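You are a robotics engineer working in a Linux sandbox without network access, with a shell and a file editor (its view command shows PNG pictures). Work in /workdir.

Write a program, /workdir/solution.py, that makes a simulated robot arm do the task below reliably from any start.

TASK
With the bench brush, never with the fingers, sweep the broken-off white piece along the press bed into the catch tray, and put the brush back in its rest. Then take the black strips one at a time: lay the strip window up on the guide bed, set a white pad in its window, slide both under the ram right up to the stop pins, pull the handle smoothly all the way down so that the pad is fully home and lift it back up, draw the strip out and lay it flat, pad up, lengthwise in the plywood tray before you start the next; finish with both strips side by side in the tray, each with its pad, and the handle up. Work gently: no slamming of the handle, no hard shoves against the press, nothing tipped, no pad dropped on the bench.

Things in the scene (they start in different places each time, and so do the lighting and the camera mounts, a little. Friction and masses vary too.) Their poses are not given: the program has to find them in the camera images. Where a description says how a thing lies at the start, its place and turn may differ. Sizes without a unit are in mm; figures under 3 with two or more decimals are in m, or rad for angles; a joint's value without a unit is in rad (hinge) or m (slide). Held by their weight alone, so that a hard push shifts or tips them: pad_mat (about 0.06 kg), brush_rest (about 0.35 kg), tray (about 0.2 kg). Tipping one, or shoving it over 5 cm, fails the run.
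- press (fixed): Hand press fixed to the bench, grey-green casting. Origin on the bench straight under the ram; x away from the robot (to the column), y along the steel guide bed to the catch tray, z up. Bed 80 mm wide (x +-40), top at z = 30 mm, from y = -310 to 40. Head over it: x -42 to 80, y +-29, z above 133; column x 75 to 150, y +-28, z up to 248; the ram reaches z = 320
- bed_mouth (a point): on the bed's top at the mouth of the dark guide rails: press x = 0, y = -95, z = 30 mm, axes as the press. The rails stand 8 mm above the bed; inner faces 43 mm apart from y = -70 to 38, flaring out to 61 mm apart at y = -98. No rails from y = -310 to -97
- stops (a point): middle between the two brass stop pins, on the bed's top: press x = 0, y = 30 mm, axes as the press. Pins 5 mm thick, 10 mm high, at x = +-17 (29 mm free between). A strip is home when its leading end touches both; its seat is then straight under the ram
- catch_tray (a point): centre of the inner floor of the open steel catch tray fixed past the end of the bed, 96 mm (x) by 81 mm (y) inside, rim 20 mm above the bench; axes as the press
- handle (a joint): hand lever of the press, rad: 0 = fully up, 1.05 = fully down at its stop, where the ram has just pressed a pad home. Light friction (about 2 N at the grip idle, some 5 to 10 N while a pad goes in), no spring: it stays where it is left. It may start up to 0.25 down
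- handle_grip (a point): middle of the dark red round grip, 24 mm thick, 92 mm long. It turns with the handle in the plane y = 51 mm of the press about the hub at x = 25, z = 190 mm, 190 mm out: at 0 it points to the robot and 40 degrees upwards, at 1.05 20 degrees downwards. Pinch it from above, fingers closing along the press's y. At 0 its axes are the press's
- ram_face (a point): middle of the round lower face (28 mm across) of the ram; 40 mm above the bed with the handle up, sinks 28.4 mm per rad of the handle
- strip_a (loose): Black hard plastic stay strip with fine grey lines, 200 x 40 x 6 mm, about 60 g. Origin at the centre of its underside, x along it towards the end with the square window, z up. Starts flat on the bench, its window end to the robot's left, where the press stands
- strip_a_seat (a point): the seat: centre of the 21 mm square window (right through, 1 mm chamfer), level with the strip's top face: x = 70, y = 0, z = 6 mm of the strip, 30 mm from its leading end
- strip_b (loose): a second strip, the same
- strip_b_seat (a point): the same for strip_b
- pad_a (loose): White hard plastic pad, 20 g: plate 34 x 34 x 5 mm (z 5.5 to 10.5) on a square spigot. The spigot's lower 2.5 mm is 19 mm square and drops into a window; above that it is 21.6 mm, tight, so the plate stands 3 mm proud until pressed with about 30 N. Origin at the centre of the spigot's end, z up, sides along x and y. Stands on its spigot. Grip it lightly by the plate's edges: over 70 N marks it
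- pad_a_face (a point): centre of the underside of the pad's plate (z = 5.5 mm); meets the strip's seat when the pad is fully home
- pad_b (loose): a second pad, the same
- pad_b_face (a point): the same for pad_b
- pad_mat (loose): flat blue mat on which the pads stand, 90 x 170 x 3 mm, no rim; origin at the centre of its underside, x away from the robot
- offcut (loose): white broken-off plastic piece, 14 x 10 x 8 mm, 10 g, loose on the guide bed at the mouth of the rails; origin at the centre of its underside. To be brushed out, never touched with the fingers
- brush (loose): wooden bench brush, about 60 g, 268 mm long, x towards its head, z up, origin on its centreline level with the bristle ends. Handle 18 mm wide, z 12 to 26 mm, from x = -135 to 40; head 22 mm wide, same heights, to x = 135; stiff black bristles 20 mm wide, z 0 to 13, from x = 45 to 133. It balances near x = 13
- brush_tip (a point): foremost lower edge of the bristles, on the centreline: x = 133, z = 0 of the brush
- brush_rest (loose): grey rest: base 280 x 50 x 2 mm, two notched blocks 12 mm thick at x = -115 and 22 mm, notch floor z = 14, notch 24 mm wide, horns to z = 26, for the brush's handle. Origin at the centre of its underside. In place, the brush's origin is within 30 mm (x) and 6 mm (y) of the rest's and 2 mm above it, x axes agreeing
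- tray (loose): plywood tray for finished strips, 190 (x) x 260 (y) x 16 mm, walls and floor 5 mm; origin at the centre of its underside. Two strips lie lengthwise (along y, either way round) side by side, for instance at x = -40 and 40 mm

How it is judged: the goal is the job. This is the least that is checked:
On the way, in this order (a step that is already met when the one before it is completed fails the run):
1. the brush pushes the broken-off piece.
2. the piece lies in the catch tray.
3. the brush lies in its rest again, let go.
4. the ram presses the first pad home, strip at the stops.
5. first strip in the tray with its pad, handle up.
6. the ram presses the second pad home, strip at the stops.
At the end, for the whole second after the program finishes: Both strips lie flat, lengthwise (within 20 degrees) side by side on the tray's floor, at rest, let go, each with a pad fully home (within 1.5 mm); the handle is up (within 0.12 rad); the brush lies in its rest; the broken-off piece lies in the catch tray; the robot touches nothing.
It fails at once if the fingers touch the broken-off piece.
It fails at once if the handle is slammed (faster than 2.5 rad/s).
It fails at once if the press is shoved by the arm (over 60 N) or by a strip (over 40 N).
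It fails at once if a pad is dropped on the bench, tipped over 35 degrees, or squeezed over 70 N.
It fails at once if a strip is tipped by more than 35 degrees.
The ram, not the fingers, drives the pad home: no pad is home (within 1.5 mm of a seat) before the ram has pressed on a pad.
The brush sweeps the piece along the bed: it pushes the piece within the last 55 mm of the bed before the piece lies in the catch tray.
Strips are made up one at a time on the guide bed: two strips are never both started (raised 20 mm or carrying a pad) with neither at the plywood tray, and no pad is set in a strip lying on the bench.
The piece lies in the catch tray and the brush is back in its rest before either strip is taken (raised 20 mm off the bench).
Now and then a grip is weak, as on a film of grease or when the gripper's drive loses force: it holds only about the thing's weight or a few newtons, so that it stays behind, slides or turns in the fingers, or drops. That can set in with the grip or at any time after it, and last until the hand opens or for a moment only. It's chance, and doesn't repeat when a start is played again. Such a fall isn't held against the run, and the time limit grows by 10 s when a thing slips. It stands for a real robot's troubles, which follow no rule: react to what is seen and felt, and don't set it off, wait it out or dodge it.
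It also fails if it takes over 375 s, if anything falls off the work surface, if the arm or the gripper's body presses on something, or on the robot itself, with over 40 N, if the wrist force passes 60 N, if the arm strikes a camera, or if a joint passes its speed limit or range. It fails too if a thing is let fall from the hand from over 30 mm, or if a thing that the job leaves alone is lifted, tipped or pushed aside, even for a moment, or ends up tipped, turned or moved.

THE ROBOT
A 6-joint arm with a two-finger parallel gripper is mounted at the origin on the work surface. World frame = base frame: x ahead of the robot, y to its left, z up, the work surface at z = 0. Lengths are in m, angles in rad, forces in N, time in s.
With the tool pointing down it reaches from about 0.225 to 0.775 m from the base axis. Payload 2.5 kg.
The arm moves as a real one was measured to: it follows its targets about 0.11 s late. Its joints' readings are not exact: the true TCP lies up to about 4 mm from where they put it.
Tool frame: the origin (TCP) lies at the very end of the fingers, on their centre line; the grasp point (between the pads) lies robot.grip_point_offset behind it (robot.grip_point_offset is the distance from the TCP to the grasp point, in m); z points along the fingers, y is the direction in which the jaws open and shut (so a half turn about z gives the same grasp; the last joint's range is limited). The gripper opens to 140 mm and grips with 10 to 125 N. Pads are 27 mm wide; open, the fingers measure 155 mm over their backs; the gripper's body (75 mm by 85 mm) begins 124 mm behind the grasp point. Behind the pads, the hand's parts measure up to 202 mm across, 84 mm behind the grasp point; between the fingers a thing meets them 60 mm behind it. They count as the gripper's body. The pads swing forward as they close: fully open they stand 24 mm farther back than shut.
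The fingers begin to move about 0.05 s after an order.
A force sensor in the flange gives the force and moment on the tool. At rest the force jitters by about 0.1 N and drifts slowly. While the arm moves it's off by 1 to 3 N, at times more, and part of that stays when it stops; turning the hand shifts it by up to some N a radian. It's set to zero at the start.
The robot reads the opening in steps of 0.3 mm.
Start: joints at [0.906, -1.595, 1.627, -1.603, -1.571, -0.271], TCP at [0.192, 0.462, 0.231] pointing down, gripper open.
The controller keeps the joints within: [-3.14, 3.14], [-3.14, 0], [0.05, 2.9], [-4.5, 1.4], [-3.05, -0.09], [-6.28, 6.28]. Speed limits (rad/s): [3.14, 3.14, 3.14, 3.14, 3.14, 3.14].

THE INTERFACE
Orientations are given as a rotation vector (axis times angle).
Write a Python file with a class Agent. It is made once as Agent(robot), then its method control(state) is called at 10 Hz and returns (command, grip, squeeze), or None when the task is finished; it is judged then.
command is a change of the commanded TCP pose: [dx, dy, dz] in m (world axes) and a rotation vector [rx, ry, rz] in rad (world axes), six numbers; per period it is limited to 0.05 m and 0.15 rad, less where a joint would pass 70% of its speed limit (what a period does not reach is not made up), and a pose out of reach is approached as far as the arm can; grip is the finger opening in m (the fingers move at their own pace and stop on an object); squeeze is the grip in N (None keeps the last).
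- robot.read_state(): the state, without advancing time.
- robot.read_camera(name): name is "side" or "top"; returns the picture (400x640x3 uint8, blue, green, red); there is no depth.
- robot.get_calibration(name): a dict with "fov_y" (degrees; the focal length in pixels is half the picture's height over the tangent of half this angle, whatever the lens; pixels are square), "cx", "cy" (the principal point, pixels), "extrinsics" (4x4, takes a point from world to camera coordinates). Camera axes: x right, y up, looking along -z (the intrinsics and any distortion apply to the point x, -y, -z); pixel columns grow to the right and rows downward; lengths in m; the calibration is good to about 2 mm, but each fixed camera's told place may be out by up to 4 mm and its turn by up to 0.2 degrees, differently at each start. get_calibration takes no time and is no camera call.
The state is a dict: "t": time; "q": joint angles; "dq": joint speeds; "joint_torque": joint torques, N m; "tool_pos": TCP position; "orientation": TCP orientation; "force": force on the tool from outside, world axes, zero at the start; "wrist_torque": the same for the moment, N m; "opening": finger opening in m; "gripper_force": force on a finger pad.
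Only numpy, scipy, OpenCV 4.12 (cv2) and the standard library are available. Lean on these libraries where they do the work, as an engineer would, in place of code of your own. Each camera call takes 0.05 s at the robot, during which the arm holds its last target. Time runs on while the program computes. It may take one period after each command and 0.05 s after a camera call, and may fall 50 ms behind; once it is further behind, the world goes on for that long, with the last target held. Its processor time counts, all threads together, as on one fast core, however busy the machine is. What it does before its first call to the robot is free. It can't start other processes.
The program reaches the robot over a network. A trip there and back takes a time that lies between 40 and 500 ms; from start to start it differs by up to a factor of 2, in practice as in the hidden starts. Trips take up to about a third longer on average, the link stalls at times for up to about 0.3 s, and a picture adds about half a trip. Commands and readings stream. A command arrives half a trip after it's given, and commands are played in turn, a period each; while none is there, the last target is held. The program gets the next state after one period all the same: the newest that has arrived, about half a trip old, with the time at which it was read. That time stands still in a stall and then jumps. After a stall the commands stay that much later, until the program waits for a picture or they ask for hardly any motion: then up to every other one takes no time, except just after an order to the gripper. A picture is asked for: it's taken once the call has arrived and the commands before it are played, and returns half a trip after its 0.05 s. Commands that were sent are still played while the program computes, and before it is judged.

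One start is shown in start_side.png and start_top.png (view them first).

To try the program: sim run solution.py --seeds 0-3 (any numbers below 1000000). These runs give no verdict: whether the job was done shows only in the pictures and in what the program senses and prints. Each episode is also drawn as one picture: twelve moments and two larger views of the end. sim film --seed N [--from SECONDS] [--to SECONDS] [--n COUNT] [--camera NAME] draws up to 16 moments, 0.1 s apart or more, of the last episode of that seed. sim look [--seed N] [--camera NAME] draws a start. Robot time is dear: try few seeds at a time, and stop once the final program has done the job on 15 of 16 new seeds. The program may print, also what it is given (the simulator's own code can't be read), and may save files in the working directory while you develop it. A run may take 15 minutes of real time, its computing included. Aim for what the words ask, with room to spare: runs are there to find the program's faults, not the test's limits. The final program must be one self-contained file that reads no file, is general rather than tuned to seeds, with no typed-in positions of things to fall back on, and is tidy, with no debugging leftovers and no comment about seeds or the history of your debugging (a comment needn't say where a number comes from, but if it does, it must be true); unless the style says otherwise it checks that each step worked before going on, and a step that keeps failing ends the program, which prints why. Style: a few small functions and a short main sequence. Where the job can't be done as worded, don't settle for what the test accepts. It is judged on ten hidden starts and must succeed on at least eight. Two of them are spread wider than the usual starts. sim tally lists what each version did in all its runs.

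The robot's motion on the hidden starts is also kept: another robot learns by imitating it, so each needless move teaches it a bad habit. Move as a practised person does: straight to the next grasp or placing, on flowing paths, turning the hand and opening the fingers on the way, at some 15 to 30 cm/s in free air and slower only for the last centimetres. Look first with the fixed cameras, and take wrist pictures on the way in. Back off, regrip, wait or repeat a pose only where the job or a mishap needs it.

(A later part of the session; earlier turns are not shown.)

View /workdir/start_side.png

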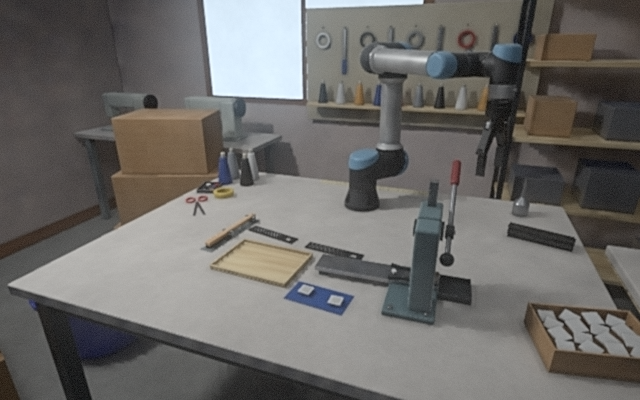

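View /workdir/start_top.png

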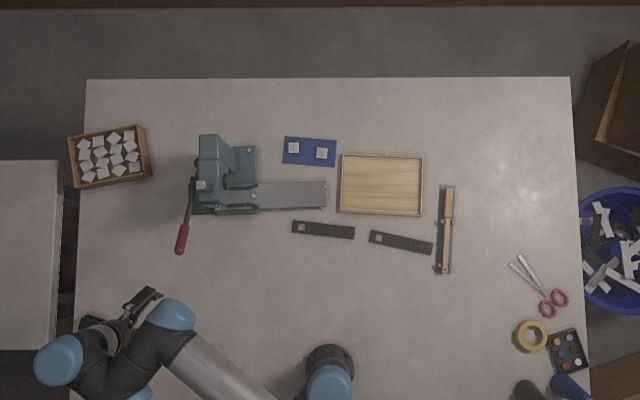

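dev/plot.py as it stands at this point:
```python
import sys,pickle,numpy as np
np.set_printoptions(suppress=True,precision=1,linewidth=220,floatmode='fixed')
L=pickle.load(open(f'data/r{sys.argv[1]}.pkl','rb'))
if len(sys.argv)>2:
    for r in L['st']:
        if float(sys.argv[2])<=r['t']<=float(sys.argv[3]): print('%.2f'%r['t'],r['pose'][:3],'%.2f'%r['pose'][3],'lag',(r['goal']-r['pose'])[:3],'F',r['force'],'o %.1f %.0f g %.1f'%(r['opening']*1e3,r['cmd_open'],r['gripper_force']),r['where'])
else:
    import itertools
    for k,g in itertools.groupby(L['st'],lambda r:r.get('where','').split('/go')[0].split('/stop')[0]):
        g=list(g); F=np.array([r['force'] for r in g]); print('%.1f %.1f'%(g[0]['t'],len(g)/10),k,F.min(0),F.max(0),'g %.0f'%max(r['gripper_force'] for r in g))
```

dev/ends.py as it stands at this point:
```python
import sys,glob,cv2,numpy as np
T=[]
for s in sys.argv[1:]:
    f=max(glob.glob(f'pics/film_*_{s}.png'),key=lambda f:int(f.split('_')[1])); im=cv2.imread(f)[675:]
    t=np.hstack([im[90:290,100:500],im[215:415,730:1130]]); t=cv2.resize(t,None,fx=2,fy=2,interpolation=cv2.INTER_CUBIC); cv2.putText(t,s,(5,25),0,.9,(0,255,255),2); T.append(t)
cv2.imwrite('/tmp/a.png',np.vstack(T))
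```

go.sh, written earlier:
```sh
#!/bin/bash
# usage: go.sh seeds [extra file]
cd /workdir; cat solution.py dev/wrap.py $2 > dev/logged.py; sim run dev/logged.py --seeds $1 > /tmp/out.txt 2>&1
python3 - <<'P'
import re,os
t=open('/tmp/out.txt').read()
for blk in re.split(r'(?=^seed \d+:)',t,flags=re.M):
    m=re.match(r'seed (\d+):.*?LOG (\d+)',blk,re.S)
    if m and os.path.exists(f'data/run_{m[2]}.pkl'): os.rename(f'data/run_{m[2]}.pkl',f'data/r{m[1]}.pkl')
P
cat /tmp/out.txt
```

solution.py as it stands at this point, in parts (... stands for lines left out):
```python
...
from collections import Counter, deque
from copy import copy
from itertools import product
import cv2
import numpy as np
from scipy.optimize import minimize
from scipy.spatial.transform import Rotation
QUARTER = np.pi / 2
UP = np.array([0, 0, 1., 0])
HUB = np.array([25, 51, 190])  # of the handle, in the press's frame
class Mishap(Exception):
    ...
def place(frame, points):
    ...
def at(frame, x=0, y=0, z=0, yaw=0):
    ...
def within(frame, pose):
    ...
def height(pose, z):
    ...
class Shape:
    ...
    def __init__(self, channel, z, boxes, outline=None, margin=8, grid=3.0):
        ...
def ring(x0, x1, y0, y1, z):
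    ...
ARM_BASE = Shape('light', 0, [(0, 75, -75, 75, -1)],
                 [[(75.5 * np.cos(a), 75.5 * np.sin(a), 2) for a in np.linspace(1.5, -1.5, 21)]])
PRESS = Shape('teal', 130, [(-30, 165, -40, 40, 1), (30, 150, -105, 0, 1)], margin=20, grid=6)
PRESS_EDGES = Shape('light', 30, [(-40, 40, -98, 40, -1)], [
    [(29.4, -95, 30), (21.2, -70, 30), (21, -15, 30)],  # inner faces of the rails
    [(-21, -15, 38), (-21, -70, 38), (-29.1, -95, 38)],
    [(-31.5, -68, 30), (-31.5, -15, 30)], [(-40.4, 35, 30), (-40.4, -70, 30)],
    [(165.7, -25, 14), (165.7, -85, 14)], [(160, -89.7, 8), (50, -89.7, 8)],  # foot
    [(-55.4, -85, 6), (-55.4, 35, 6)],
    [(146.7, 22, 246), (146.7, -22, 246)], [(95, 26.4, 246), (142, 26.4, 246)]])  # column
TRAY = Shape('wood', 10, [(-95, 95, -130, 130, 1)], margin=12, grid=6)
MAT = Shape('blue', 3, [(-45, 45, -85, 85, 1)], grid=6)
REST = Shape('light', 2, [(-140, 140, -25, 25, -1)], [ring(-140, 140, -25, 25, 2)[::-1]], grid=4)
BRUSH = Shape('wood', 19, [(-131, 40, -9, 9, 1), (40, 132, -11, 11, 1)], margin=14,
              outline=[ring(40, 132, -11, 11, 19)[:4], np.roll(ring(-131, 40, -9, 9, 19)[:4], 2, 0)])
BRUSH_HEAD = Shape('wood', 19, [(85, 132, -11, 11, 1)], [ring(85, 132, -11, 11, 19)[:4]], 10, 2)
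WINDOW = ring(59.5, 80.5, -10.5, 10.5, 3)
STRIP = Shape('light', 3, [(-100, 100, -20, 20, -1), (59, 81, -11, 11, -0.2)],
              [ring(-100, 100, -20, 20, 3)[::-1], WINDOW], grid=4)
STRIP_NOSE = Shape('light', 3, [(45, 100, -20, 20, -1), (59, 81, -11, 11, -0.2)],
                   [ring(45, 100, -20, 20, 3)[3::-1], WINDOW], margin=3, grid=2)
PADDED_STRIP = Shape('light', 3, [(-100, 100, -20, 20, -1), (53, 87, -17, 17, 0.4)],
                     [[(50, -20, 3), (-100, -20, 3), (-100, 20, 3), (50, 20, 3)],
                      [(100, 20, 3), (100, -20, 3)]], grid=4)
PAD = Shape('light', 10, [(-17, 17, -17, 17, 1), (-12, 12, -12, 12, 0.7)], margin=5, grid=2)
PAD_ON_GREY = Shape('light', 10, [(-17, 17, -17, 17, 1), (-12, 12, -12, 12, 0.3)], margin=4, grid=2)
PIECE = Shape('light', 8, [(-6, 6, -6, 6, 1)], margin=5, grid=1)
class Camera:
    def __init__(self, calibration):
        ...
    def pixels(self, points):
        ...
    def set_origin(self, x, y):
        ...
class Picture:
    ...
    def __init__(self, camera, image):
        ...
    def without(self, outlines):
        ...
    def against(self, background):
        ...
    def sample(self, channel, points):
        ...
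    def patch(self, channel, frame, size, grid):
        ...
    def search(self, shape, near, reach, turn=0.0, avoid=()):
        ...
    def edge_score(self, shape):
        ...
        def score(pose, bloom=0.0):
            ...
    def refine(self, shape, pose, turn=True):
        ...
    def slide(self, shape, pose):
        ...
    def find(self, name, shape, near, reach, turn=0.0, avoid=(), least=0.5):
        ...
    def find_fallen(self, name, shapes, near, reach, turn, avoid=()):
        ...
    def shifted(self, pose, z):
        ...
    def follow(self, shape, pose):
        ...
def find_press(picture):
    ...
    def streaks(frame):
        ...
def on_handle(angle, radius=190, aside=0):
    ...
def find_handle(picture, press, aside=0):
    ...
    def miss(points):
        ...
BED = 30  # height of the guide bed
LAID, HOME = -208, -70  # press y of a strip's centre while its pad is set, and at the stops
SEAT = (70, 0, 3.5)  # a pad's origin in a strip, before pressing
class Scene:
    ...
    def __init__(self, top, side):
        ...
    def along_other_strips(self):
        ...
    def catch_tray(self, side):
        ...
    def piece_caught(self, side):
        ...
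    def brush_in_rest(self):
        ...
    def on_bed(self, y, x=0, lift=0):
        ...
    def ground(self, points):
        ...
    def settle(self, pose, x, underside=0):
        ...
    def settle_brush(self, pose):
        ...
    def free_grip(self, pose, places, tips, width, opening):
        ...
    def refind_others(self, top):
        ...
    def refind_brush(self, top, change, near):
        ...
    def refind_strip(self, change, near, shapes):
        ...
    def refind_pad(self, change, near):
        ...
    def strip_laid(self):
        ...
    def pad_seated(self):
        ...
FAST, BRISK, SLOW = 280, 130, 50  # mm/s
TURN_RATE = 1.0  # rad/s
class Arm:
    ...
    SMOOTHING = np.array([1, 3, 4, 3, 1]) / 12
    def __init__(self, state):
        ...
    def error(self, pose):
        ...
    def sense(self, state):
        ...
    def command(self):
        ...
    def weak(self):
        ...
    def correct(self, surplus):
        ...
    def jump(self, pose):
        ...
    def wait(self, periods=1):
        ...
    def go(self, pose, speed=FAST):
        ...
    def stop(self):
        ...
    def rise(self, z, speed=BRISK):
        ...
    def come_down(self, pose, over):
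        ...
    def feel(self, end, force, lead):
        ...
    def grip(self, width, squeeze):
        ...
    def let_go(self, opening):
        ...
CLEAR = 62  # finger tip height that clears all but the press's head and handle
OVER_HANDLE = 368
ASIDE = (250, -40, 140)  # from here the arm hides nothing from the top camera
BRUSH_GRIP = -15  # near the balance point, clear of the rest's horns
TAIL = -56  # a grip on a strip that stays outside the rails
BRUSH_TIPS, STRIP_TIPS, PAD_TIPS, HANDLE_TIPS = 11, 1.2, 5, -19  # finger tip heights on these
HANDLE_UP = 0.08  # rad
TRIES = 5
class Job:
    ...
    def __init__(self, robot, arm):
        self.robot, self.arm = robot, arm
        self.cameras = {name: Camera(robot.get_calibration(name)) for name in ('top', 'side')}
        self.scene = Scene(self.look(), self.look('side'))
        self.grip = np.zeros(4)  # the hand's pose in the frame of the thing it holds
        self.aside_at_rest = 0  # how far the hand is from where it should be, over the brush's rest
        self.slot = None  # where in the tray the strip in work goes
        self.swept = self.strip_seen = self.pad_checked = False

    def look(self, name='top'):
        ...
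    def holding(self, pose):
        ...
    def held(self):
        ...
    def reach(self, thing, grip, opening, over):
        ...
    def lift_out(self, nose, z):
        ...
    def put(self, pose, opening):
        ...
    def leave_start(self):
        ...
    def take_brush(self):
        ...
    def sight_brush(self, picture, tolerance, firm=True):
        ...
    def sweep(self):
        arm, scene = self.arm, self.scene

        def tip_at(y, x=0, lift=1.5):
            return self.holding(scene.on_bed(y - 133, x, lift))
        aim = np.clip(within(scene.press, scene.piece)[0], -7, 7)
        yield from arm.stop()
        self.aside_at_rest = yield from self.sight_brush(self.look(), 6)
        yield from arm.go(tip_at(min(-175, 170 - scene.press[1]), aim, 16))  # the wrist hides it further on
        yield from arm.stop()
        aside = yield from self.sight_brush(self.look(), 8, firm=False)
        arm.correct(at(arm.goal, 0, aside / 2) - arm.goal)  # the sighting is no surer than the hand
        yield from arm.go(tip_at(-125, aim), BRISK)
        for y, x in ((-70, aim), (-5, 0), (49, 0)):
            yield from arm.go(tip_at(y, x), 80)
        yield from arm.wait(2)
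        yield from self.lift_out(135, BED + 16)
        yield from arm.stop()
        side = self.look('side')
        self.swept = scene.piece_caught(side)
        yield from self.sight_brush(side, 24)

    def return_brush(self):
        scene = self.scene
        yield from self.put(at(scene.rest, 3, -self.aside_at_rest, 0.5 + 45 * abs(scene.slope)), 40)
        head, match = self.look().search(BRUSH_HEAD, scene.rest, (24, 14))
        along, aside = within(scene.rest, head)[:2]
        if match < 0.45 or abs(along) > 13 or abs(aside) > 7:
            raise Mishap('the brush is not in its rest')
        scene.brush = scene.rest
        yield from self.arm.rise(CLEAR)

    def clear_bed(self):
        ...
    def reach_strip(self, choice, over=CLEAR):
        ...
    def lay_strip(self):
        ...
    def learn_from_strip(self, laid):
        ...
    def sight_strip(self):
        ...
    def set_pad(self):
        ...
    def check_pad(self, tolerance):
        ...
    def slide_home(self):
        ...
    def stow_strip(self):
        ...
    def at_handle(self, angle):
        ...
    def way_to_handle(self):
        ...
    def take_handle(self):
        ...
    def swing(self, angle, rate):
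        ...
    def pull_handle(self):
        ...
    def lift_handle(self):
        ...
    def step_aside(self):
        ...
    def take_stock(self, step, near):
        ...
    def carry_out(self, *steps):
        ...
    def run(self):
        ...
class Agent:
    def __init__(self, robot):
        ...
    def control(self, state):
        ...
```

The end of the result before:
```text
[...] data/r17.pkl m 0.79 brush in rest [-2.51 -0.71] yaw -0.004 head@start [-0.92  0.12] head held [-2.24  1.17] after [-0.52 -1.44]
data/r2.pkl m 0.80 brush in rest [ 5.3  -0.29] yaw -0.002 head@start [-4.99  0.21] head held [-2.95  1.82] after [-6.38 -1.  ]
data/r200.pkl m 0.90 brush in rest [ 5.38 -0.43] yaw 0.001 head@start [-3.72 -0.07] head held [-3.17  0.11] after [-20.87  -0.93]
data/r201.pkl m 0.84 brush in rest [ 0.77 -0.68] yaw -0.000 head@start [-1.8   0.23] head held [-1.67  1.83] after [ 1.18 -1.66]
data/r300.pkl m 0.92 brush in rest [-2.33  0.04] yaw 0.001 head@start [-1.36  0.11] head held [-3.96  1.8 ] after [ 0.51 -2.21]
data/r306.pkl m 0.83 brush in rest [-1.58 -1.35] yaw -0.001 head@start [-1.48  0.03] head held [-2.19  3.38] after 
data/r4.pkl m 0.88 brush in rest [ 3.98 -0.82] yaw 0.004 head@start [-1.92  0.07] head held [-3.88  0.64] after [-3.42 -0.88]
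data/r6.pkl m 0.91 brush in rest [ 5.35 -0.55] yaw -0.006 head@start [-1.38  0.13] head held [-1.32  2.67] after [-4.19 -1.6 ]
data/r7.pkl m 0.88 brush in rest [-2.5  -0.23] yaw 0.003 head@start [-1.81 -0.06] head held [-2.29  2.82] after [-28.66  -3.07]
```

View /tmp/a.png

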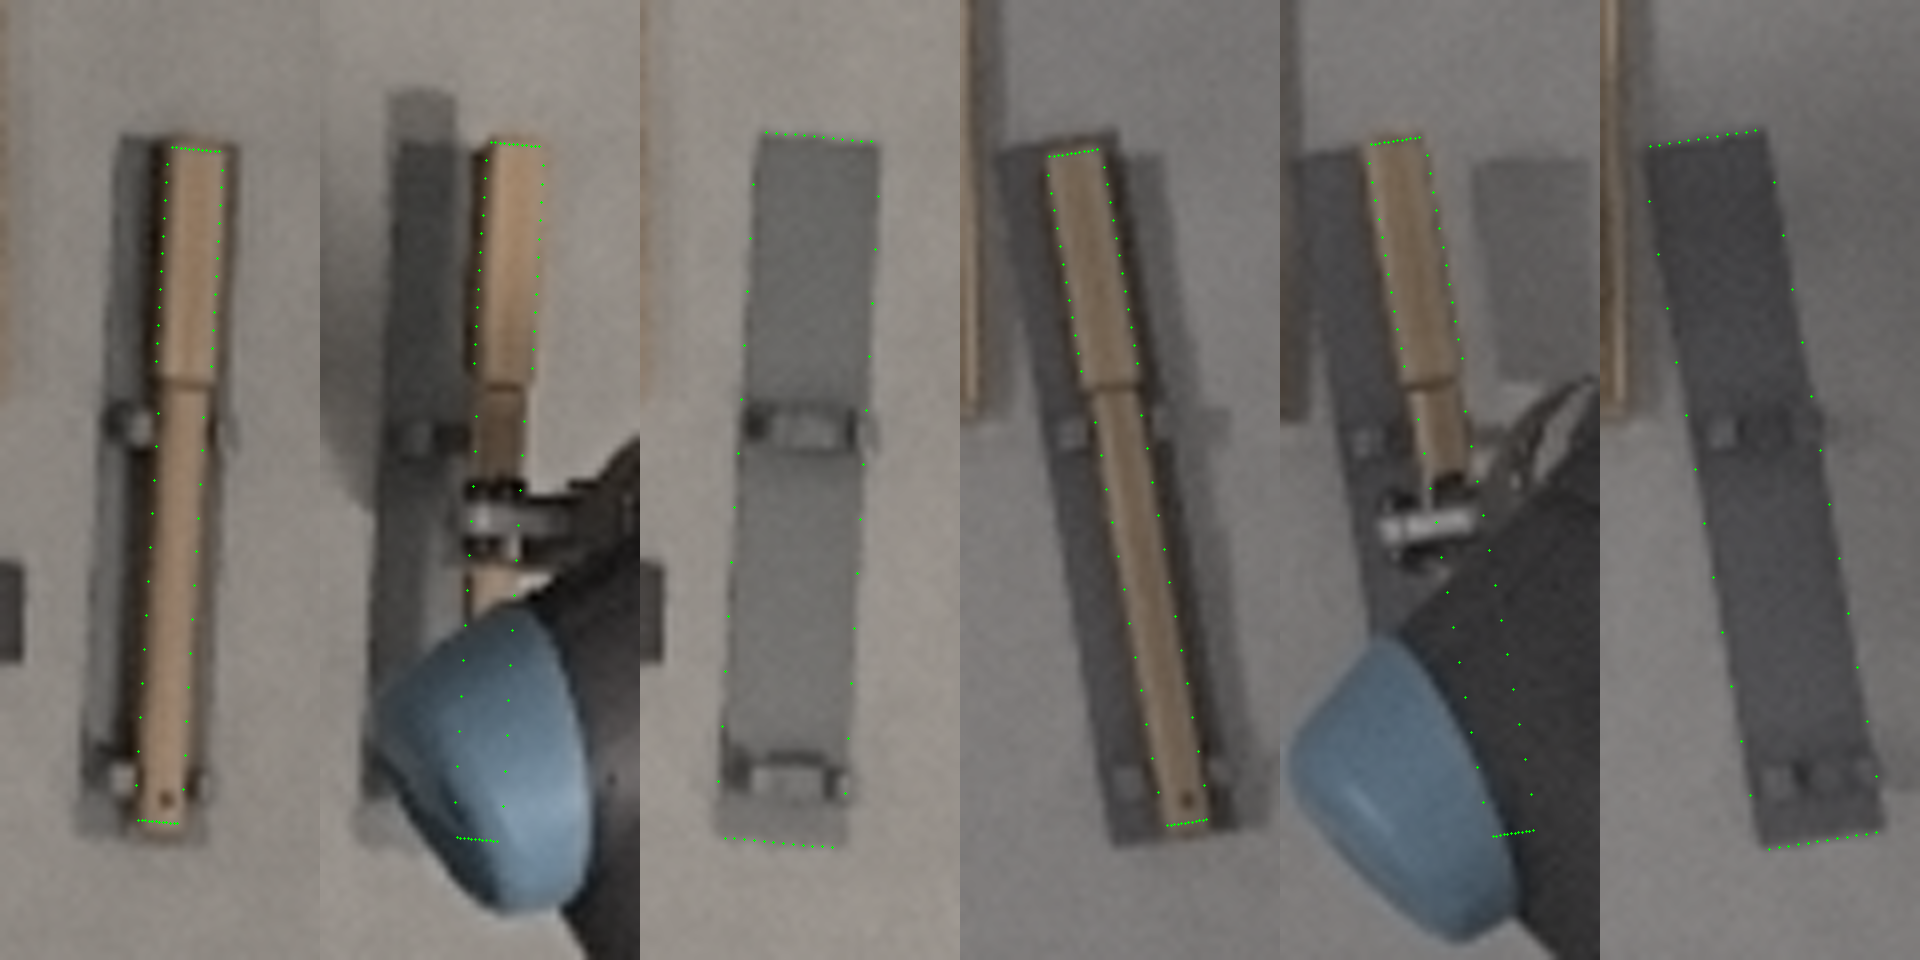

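```bash
cd /workdir && python3 - <<'E'
s=open('solution.py').read()
def R(a,b):
    global s
    assert s.count(a)==1,a
    s=s.replace(a,b)
R("        self.aside_at_rest = 0  # how far the hand is from where it should be, over the brush's rest\n","")
R("        self.aside_at_rest = yield from self.sight_brush(self.look(), 6)","        yield from self.sight_brush(self.look(), 7)")
R("""        yield from self.put(at(scene.rest, 3, -self.aside_at_rest, 0.5""","""        self.arm.squeeze = 10  # lets the brush give way if it meets a horn of the rest
        yield from self.put(at(scene.rest, 2, 0, 0.5""")
open('solution.py','w').write(s)
E
cat > /tmp/x.py <<'E'
_rb=Job.return_brush
_n=[0]
def _ret(s):
    _n[0]+=1
    if _n[0]==1: s.grip=s.grip+(0,-4.5,0,0)
    yield from _rb(s)
Job.return_brush=_ret
def _run(s):
    yield from s.leave_start(); yield from s.carry_out(s.clear_bed)
Job.run=_run
E
dev/go.sh 306,201 /tmp/x.py | grep -v -e TRAY -e STRIP -e PAD; python3 dev/plot.py 306 15 17.5; python3 dev/ends.py 306 201
```

View /tmp/a.png

```text
seed 306: stopped at 16.41 s: the force at the wrist passed 60 N (16.41 s, 0.74 s of it while the program computed)
  peaks (forces smoothed over 0.04 s; joint_speed as a share of its limit): {'wrist_N': 61.33, 'joint_speed': 0.26}
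  printed:
    LOG 1799219399135304538
    0.0   handle 0.035 1.8
    6.5   fit BRUSH_HEAD 0.78 [-2.08  3.36  0.    0.  ]
    9.1   fit BRUSH_HEAD 0.78 [-0.83  2.02  0.    0.  ]
    9.1   trim [1.01 0.03 0.   0.  ] at [585.29  22.23  57.     1.6 ]
    13.5   piece 0.48 -8 50
    13.5   low BRUSH_HEAD 0.68
    13.5   fit BRUSH_HEAD 0.68 [-1.76 -0.06  0.    0.  ]
seed 201: stopped at 17.04 s: the force at the wrist passed 60 N (17.04 s, 0.78 s of it while the program computed)
  peaks (forces smoothed over 0.04 s; joint_speed as a share of its limit): {'wrist_N': 60.58, 'joint_speed': 0.32}
  printed:
    LOG 1799219399183298915
    0.0   handle 0.175 2.0
    7.0   fit BRUSH_HEAD 0.76 [-1.87  1.77  0.    0.  ]
    9.6   fit BRUSH_HEAD 0.80 [0.86 2.48 0.   0.  ]
    9.6   trim [1.24 0.02 0.   0.  ] at [530.38 -85.67  57.     1.59]
    14.0   piece 0.23 -6 50
    14.0   fit BRUSH_HEAD 0.71 [-0.86 -3.46  0.    0.  ]
seed 201 drawn, picture: /workdir/pics/film_135_201.png
seed 306 drawn, picture: /workdir/pics/film_135_306.png
2 run
15.03 [ 535.2 -121.5   57.0] 0.85 lag [ -32.0 -146.5    0.0] F [ 1.4 -1.3 -1.0] o 16.9 0 g 20.1 _run/clear_bed/_ret/return_brush/put/come_down/go
15.14 [ 528.8 -151.2   57.0] 0.75 lag [ -31.5 -144.3    0.0] F [ 0.4 -0.6 -0.2] o 16.9 0 g 20.1 _run/clear_bed/_ret/return_brush/put/come_down/go
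15.23 [ 523.4 -176.3   57.0] 0.66 lag [ -32.0 -146.6    0.0] F [ 0.3 -0.7 -0.4] o 16.9 0 g 20.1 _run/clear_bed/_ret/return_brush/put/come_down/go
15.34 [ 516.9 -206.0   56.9] 0.55 lag [ -25.6 -116.9  -11.1] F [ 3.2 -1.7  0.0] o 16.9 0 g 20.1 _run/clear_bed/_ret/return_brush/put/come_down/go
15.43 [ 511.6 -230.6   57.0] 0.46 lag [-20.3 -92.3 -22.3] F [ 1.5 -1.9  0.5] o 16.9 0 g 20.1 _run/clear_bed/_ret/return_brush/put/come_down/go
15.54 [ 505.5 -258.7   56.9] 0.36 lag [-14.2 -64.2 -33.4] F [1.3 0.4 0.1] o 16.9 0 g 20.1 _run/clear_bed/_ret/return_brush/put/come_down/go
15.64 [ 500.0 -284.1   56.2] 0.27 lag [ -8.7 -38.8 -37.7] F [ 1.5 -0.7 -0.4] o 16.9 0 g 20.1 _run/clear_bed/_ret/return_brush/put/come_down/go
15.69 [ 497.6 -295.0   55.1] 0.23 lag [ -6.3 -27.9 -41.6] F [ 1.8 -0.7 -1.0] o 16.9 0 g 20.1 _run/clear_bed/_ret/return_brush/put/come_down/go
15.69 [ 497.6 -295.0   55.1] 0.23 lag [ -6.3 -27.9 -41.6] F [ 1.8 -0.7 -1.0] o 16.9 0 g 20.1 _run/clear_bed/_ret/return_brush/put/stop
15.94 [ 491.7 -320.0   45.1] 0.14 lag [ -0.4  -2.9 -31.6] F [ 0.4 -1.2 -1.3] o 16.9 0 g 20.1 _run/clear_bed/_ret/return_brush/put/stop
16.04 [ 491.7 -321.7   40.8] 0.14 lag [ -0.4  -1.2 -27.3] F [ 0.7 -1.7  1.3] o 16.9 0 g 20.1 _run/clear_bed/_ret/return_brush/put/stop
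16.13 [ 491.4 -322.7   32.9] 0.13 lag [ -0.1  -0.2 -19.4] F [ 0.9 -0.4 -0.8] o 16.9 0 g 20.1 _run/clear_bed/_ret/return_brush/put/stop
16.24 [ 491.3 -322.8   24.2] 0.13 lag [  0.0  -0.1 -10.7] F [-3.8  5.8 25.3] o 16.9 0 g 23.1 _run/clear_bed/_ret/return_brush/put/stop
16.34 [ 491.9 -322.8   20.6] 0.13 lag [-0.5 -0.1 -7.1] F [-14.9  18.8  52.1] o 16.9 40 g 46.0 _run/clear_bed/_ret/return_brush/put/let_go
```

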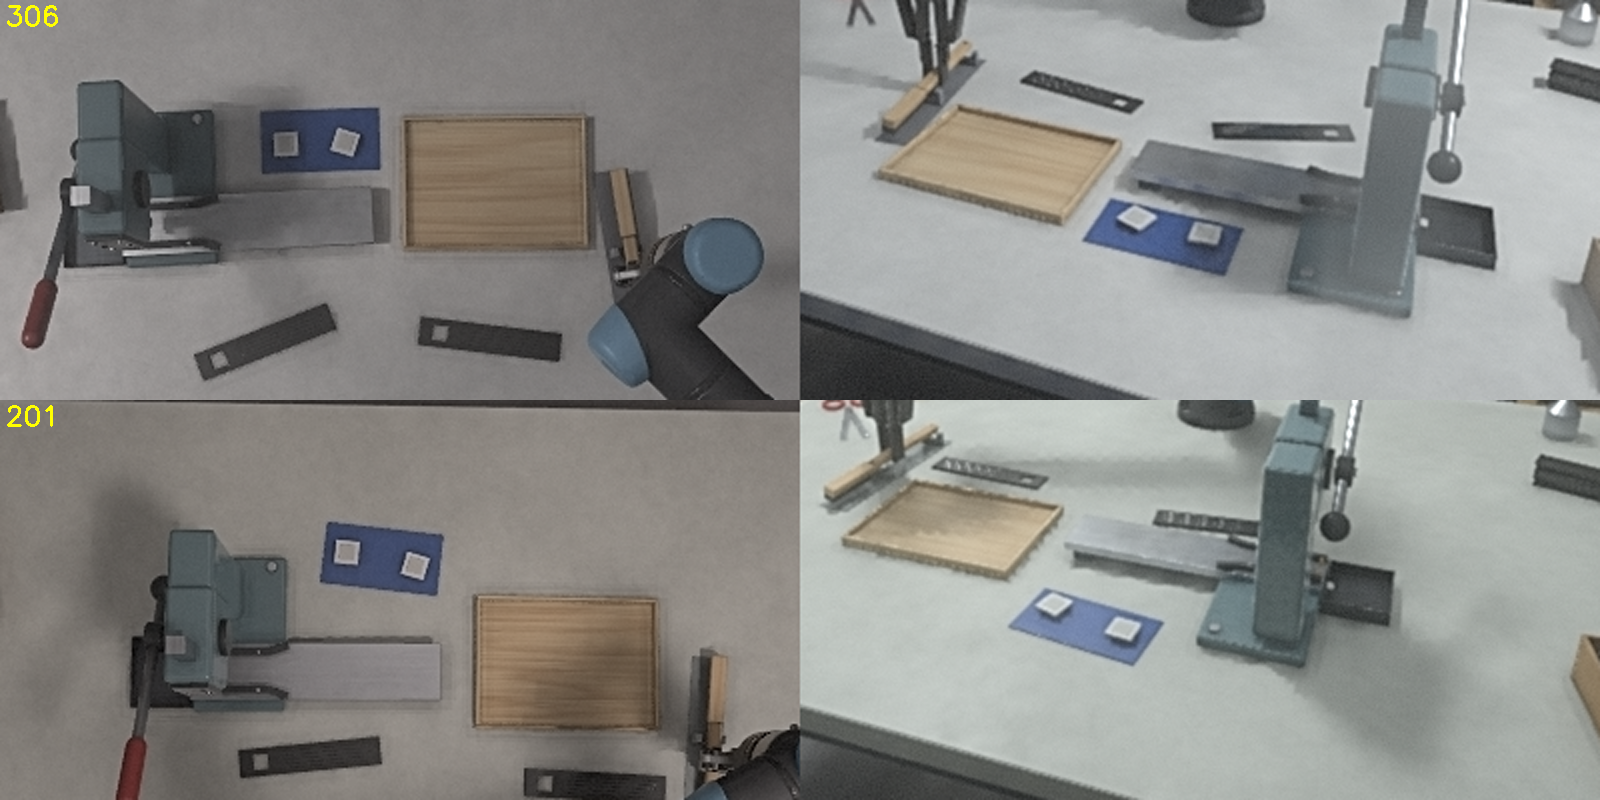

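```bash
cd /workdir && python3 - <<'E'
s=open('solution.py').read()
def R(a,b):
    global s
    assert s.count(a)==1,a
    s=s.replace(a,b)
R("""    def return_brush(self):
        scene = self.scene
        self.arm.squeeze = 10  # lets the brush give way if it meets a horn of the rest
        yield from self.put(at(scene.rest, 2, 0, 0.5 + 45 * abs(scene.slope)), 40)
""","""    def enter_rest(self):
        \"\"\"Feel the brush's way in between the horns of the rest; returns where it fits.\"\"\"
        arm, scene = self.arm, self.scene
        for x, y in ((2, 0), (5, 3), (5, -3), (8, 6), (8, -6)):
            over = self.holding(at(scene.rest, x, y, 14 + 100 * abs(scene.slope)))
            yield from arm.come_down(over, arm.goal[2])
            if not (yield from arm.feel(self.holding(at(scene.rest, x, y, 9)), 6, 2.2)):
                return at(scene.rest, x, y)
            yield from arm.rise(over[2] + 1, 15)
        raise Mishap('the brush does not fit into its rest')

    def return_brush(self):
        scene = self.scene
        place_found = yield from self.enter_rest()
        yield from self.put(place_found + (0.5 + 45 * abs(scene.slope)) * UP, 40)
""")
s=s.replace('place_found','notch')
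open('solution.py','w').write(s)
E
dev/go.sh 306,201 /tmp/x.py | grep -v -e TRAY -e STRIP -e PAD; python3 dev/plot.py 306 15.5 23; python3 dev/ends.py 306 201
```

View /tmp/a.png

```text
seed 306: ran (21.16 s, 0.71 s of it while the program computed)
  peaks (forces smoothed over 0.04 s; joint_speed as a share of its limit): {'wrist_N': 25.19, 'joint_speed': 0.26}
  printed:
    LOG 1799219439814880913
    0.0   handle 0.035 1.8
    6.5   fit BRUSH_HEAD 0.79 [-2.05  3.3   0.    0.  ]
    9.0   fit BRUSH_HEAD 0.78 [0.36 2.04 0.   0.  ]
    9.0   trim [1.02 0.03 0.   0.  ] at [585.28  22.23  57.     1.6 ]
    13.4   piece 0.47 -8 50
    13.4   low BRUSH_HEAD 0.66
    13.4   fit BRUSH_HEAD 0.66 [-1.8  -0.02  0.    0.  ]
    16.5   feel True left [ 0.    0.   -2.74] F [-2.47  3.01 11.81] dt 0.9
    18.0   feel False left [0. 0. 0.] F [ 1.2  -1.72 -1.73] dt 1.2
    19.7 END trim [1.02 0.03 0.   0.  ] 
seed 201: ran (21.75 s, 0.76 s of it while the program computed)
  peaks (forces smoothed over 0.04 s; joint_speed as a share of its limit): {'wrist_N': 20.86, 'joint_speed': 0.32}
  printed:
    LOG 1799219439813593353
    0.0   handle 0.175 2.0
    7.0   fit BRUSH_HEAD 0.76 [-1.85  1.71  0.    0.  ]
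    9.6   fit BRUSH_HEAD 0.80 [0.86 2.48 0.   0.  ]
    9.6   trim [1.24 0.02 0.   0.  ] at [530.38 -85.67  57.     1.59]
    14.0   piece 0.23 -6 50
    14.0   fit BRUSH_HEAD 0.71 [-0.86 -3.46  0.    0.  ]
    17.3   feel True left [ 0.    0.   -2.85] F [-0.02  2.52  7.18] dt 0.9
    18.7   feel False left [0. 0. 0.] F [ 0.76 -0.69  0.2 ] dt 1.1
    20.3 END trim [1.24 0.02 0.   0.  ] 
seed 201 drawn, picture: /workdir/pics/film_137_201.png
seed 306 drawn, picture: /workdir/pics/film_137_306.png
2 run
15.53 [ 500.0 -284.1   56.3] 0.27 lag [ -8.7 -38.8 -29.3] F [ 1.3 -1.2 -0.1] o 16.9 0 g 20.1 _run/clear_bed/_ret/return_brush/enter_rest/come_down/go
15.62 [ 495.8 -303.0   54.0] 0.20 lag [ -4.5 -19.9 -29.2] F [ 1.0 -1.2  0.7] o 16.9 0 g 20.1 _run/clear_bed/_ret/return_brush/enter_rest/_feel/feel
15.69 [ 493.7 -312.5   50.9] 0.17 lag [ -2.4 -10.4 -26.1] F [ 1.6 -1.2 -0.9] o 16.9 0 g 20.1 _run/clear_bed/_ret/return_brush/enter_rest/_feel/feel
15.69 [ 493.7 -312.5   50.9] 0.17 lag [ -2.4 -10.4 -26.1] F [ 1.6 -1.2 -0.9] o 16.9 0 g 20.1 _run/clear_bed/_ret/return_brush/enter_rest/_feel/feel
15.93 [ 491.2 -322.7   35.6] 0.13 lag [  0.1  -0.2 -10.8] F [ 0.7 -1.5 -2.5] o 16.9 0 g 20.1 _run/clear_bed/_ret/return_brush/enter_rest/_feel/feel
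16.03 [ 491.3 -322.9   31.3] 0.13 lag [ 0.1 -0.0 -6.5] F [ 1.1 -1.8 -0.1] o 16.9 0 g 20.1 _run/clear_bed/_ret/return_brush/enter_rest/_feel/feel
16.12 [ 491.3 -322.8   28.1] 0.13 lag [ 0.1 -0.1 -3.3] F [ 1.4 -0.9 -1.1] o 16.9 0 g 20.1 _run/clear_bed/_ret/return_brush/enter_rest/_feel/feel
16.23 [ 491.2 -322.8   25.8] 0.13 lag [ 0.1 -0.1 -2.2] F [ 1.7 -1.4 -0.7] o 16.9 0 g 20.1 _run/clear_bed/_ret/return_brush/enter_rest/_feel/feel
16.33 [ 491.3 -322.9   25.0] 0.13 lag [ 0.1 -0.0 -2.2] F [ 0.3 -0.3  2.6] o 16.9 0 g 20.4 _run/clear_bed/_ret/return_brush/enter_rest/_feel/feel
16.43 [ 491.3 -322.9   25.0] 0.13 lag [ 0.0 -0.0 -2.2] F [-0.2  0.5  3.6] o 16.9 0 g 20.5 _run/clear_bed/_ret/return_brush/enter_rest/_feel/feel
16.53 [ 491.4 -323.0   24.7] 0.13 lag [-0.0  0.1  1.6] F [-2.5  3.0 11.8] o 16.9 0 g 21.3 _run/clear_bed/_ret/return_brush/enter_rest/rise/go
16.62 [ 491.5 -323.1   24.5] 0.13 lag [-0.1  0.2  3.5] F [-4.3  3.5 20.1] o 16.9 0 g 22.0 _run/clear_bed/_ret/return_brush/enter_rest/rise/go
16.73 [ 491.6 -323.2   24.3] 0.13 lag [2.3 3.7 2.7] F [-6.2  5.6 24.0] o 16.9 0 g 22.5 _run/clear_bed/_ret/return_brush/enter_rest/come_down/go
16.82 [ 491.5 -323.1   24.5] 0.13 lag [2.4 3.6 0.3] F [-3.3  2.7 12.6] o 16.9 0 g 21.4 _run/clear_bed/_ret/return_brush/enter_rest/_feel/feel
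16.93 [ 491.4 -323.0   25.1] 0.13 lag [ 2.5  3.4 -0.3] F [ 1.1 -1.2 -0.2] o 16.9 0 g 20.2 _run/clear_bed/_ret/return_brush/enter_rest/_feel/feel
17.02 [ 491.4 -322.7   25.6] 0.13 lag [ 2.5  3.2 -0.8] F [ 1.3 -1.6 -0.4] o 16.9 0 g 20.2 _run/clear_bed/_ret/return_brush/enter_rest/_feel/feel
17.13 [ 491.7 -322.3   26.3] 0.13 lag [ 2.2  2.8 -1.5] F [ 0.8 -2.1 -0.0] o 16.9 0 g 20.2 _run/clear_bed/_ret/return_brush/enter_rest/_feel/feel
17.23 [ 492.4 -321.5   26.6] 0.13 lag [ 1.5  1.9 -2.2] F [ 0.4 -2.6 -0.6] o 16.9 0 g 20.2 _run/clear_bed/_ret/return_brush/enter_rest/_feel/feel
17.32 [ 493.1 -320.5   26.2] 0.13 lag [ 0.8  1.0 -2.2] F [ 0.3 -1.8 -0.7] o 16.9 0 g 20.2 _run/clear_bed/_ret/return_brush/enter_rest/_feel/feel
17.43 [ 493.6 -319.8   25.4] 0.13 lag [ 0.3  0.3 -2.2] F [ 1.4 -1.9 -1.0] o 16.9 0 g 20.2 _run/clear_bed/_ret/return_brush/enter_rest/_feel/feel
17.52 [ 493.8 -319.5   24.8] 0.13 lag [ 0.1  0.0 -2.2] F [ 1.5 -1.9 -0.5] o 16.9 0 g 20.2 _run/clear_bed/_ret/return_brush/enter_rest/_feel/feel
17.62 [ 493.9 -319.5   24.3] 0.13 lag [ 0.0 -0.0 -2.2] F [ 1.4 -1.8 -0.9] o 16.9 0 g 20.2 _run/clear_bed/_ret/return_brush/enter_rest/_feel/feel
17.73 [ 493.9 -319.5   23.7] 0.13 lag [ 0.0 -0.0 -1.7] F [ 1.8 -2.6 -0.4] o 16.9 0 g 20.2 _run/clear_bed/_ret/return_brush/enter_rest/_feel/feel
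17.82 [ 493.9 -319.5   23.1] 0.13 lag [ 0.0 -0.0 -1.1] F [ 1.2 -2.3 -0.3] o 16.9 0 g 20.2 _run/clear_bed/_ret/return_brush/enter_rest/_feel/feel
17.93 [ 493.9 -319.5   22.5] 0.13 lag [ 0.0 -0.0 -0.5] F [ 1.1 -2.0 -1.3] o 16.9 0 g 20.2 _run/clear_bed/_ret/return_brush/enter_rest/_feel/feel
18.01 [ 493.9 -319.5   22.1] 0.13 lag [ 0.0 -0.0 -3.0] F [ 1.2 -1.7 -1.7] o 16.9 0 g 20.2 _run/clear_bed/_ret/return_brush/put/come_down/go
18.06 [ 493.9 -319.5   22.0] 0.13 lag [ 0.0 -0.0 -5.7] F [ 0.9 -1.9 -1.2] o 16.9 0 g 20.2 _run/clear_bed/_ret/return_brush/put/come_down/go
18.06 [ 493.9 -319.5   22.0] 0.13 lag [ 0.0 -0.0 -8.5] F [ 0.9 -1.9 -1.2] o 16.9 0 g 20.2 _run/clear_bed/_ret/return_brush/put/come_down/go
18.33 [ 493.9 -319.5   22.0] 0.13 lag [ 0.0 -0.0 -8.5] F [ 1.1 -2.0 -1.3] o 16.9 0 g 20.2 _run/clear_bed/_ret/return_brush/put/stop
18.43 [ 493.9 -319.5   21.5] 0.13 lag [ 0.0 -0.0 -8.0] F [ 0.8 -1.9 -1.2] o 16.9 0 g 20.2 _run/clear_bed/_ret/return_brush/put/stop
18.53 [ 493.9 -319.5   20.4] 0.13 lag [ 0.0  0.0 -6.9] F [ 0.6 -1.6 -1.1] o 16.9 0 g 20.2 _run/clear_bed/_ret/return_brush/put/stop
18.63 [ 493.9 -319.5   18.5] 0.13 lag [ 0.0 -0.0 -5.0] F [ 0.9 -1.0 -0.8] o 16.9 0 g 20.2 _run/clear_bed/_ret/return_brush/put/stop
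18.73 [ 493.9 -319.5   16.5] 0.13 lag [ 0.0 -0.0 -3.0] F [ 1.1 -1.5 -0.7] o 16.9 0 g 20.2 _run/clear_bed/_ret/return_brush/put/stop
18.83 [ 493.8 -319.5   14.6] 0.13 lag [ 0.1 -0.1 -1.1] F [ 1.1 -0.7 -0.2] o 16.9 40 g 20.2 _run/clear_bed/_ret/return_brush/put/let_go
18.92 [ 493.8 -319.5   13.8] 0.13 lag [ 0.1 -0.1 -0.3] F [ 1.1 -1.3 -0.4] o 16.9 40 g 20.2 _run/clear_bed/_ret/return_brush/put/let_go
19.02 [ 493.8 -319.5   13.5] 0.13 lag [ 0.1 -0.0 12.1] F [ 1.5 -1.2 -0.3] o 16.9 40 g 20.2 _run/clear_bed/_ret/return_brush/rise/go
19.43 [ 493.9 -319.5   13.5] 0.13 lag [-0.0  0.0 24.2] F [ 1.4 -1.3 -0.3] o 40.0 40 g 0.0 _run/clear_bed/_ret/return_brush/rise/go
19.53 [ 493.9 -319.5   13.6] 0.13 lag [ 0.0 -0.0 36.3] F [ 1.8 -1.1 -0.1] o 40.0 40 g 0.0 _run/clear_bed/_ret/return_brush/rise/go
19.63 [ 493.8 -319.5   14.5] 0.13 lag [ 0.1 -0.1 47.5] F [ 1.4 -1.4 -0.8] o 40.0 40 g 0.0 _run/clear_bed/_ret/return_brush/rise/go
19.73 [ 493.8 -319.4   17.9] 0.13 lag [ 0.1 -0.1 44.1] F [ 1.7 -1.9 -0.7] o 40.0 40 g 0.0 _run
```

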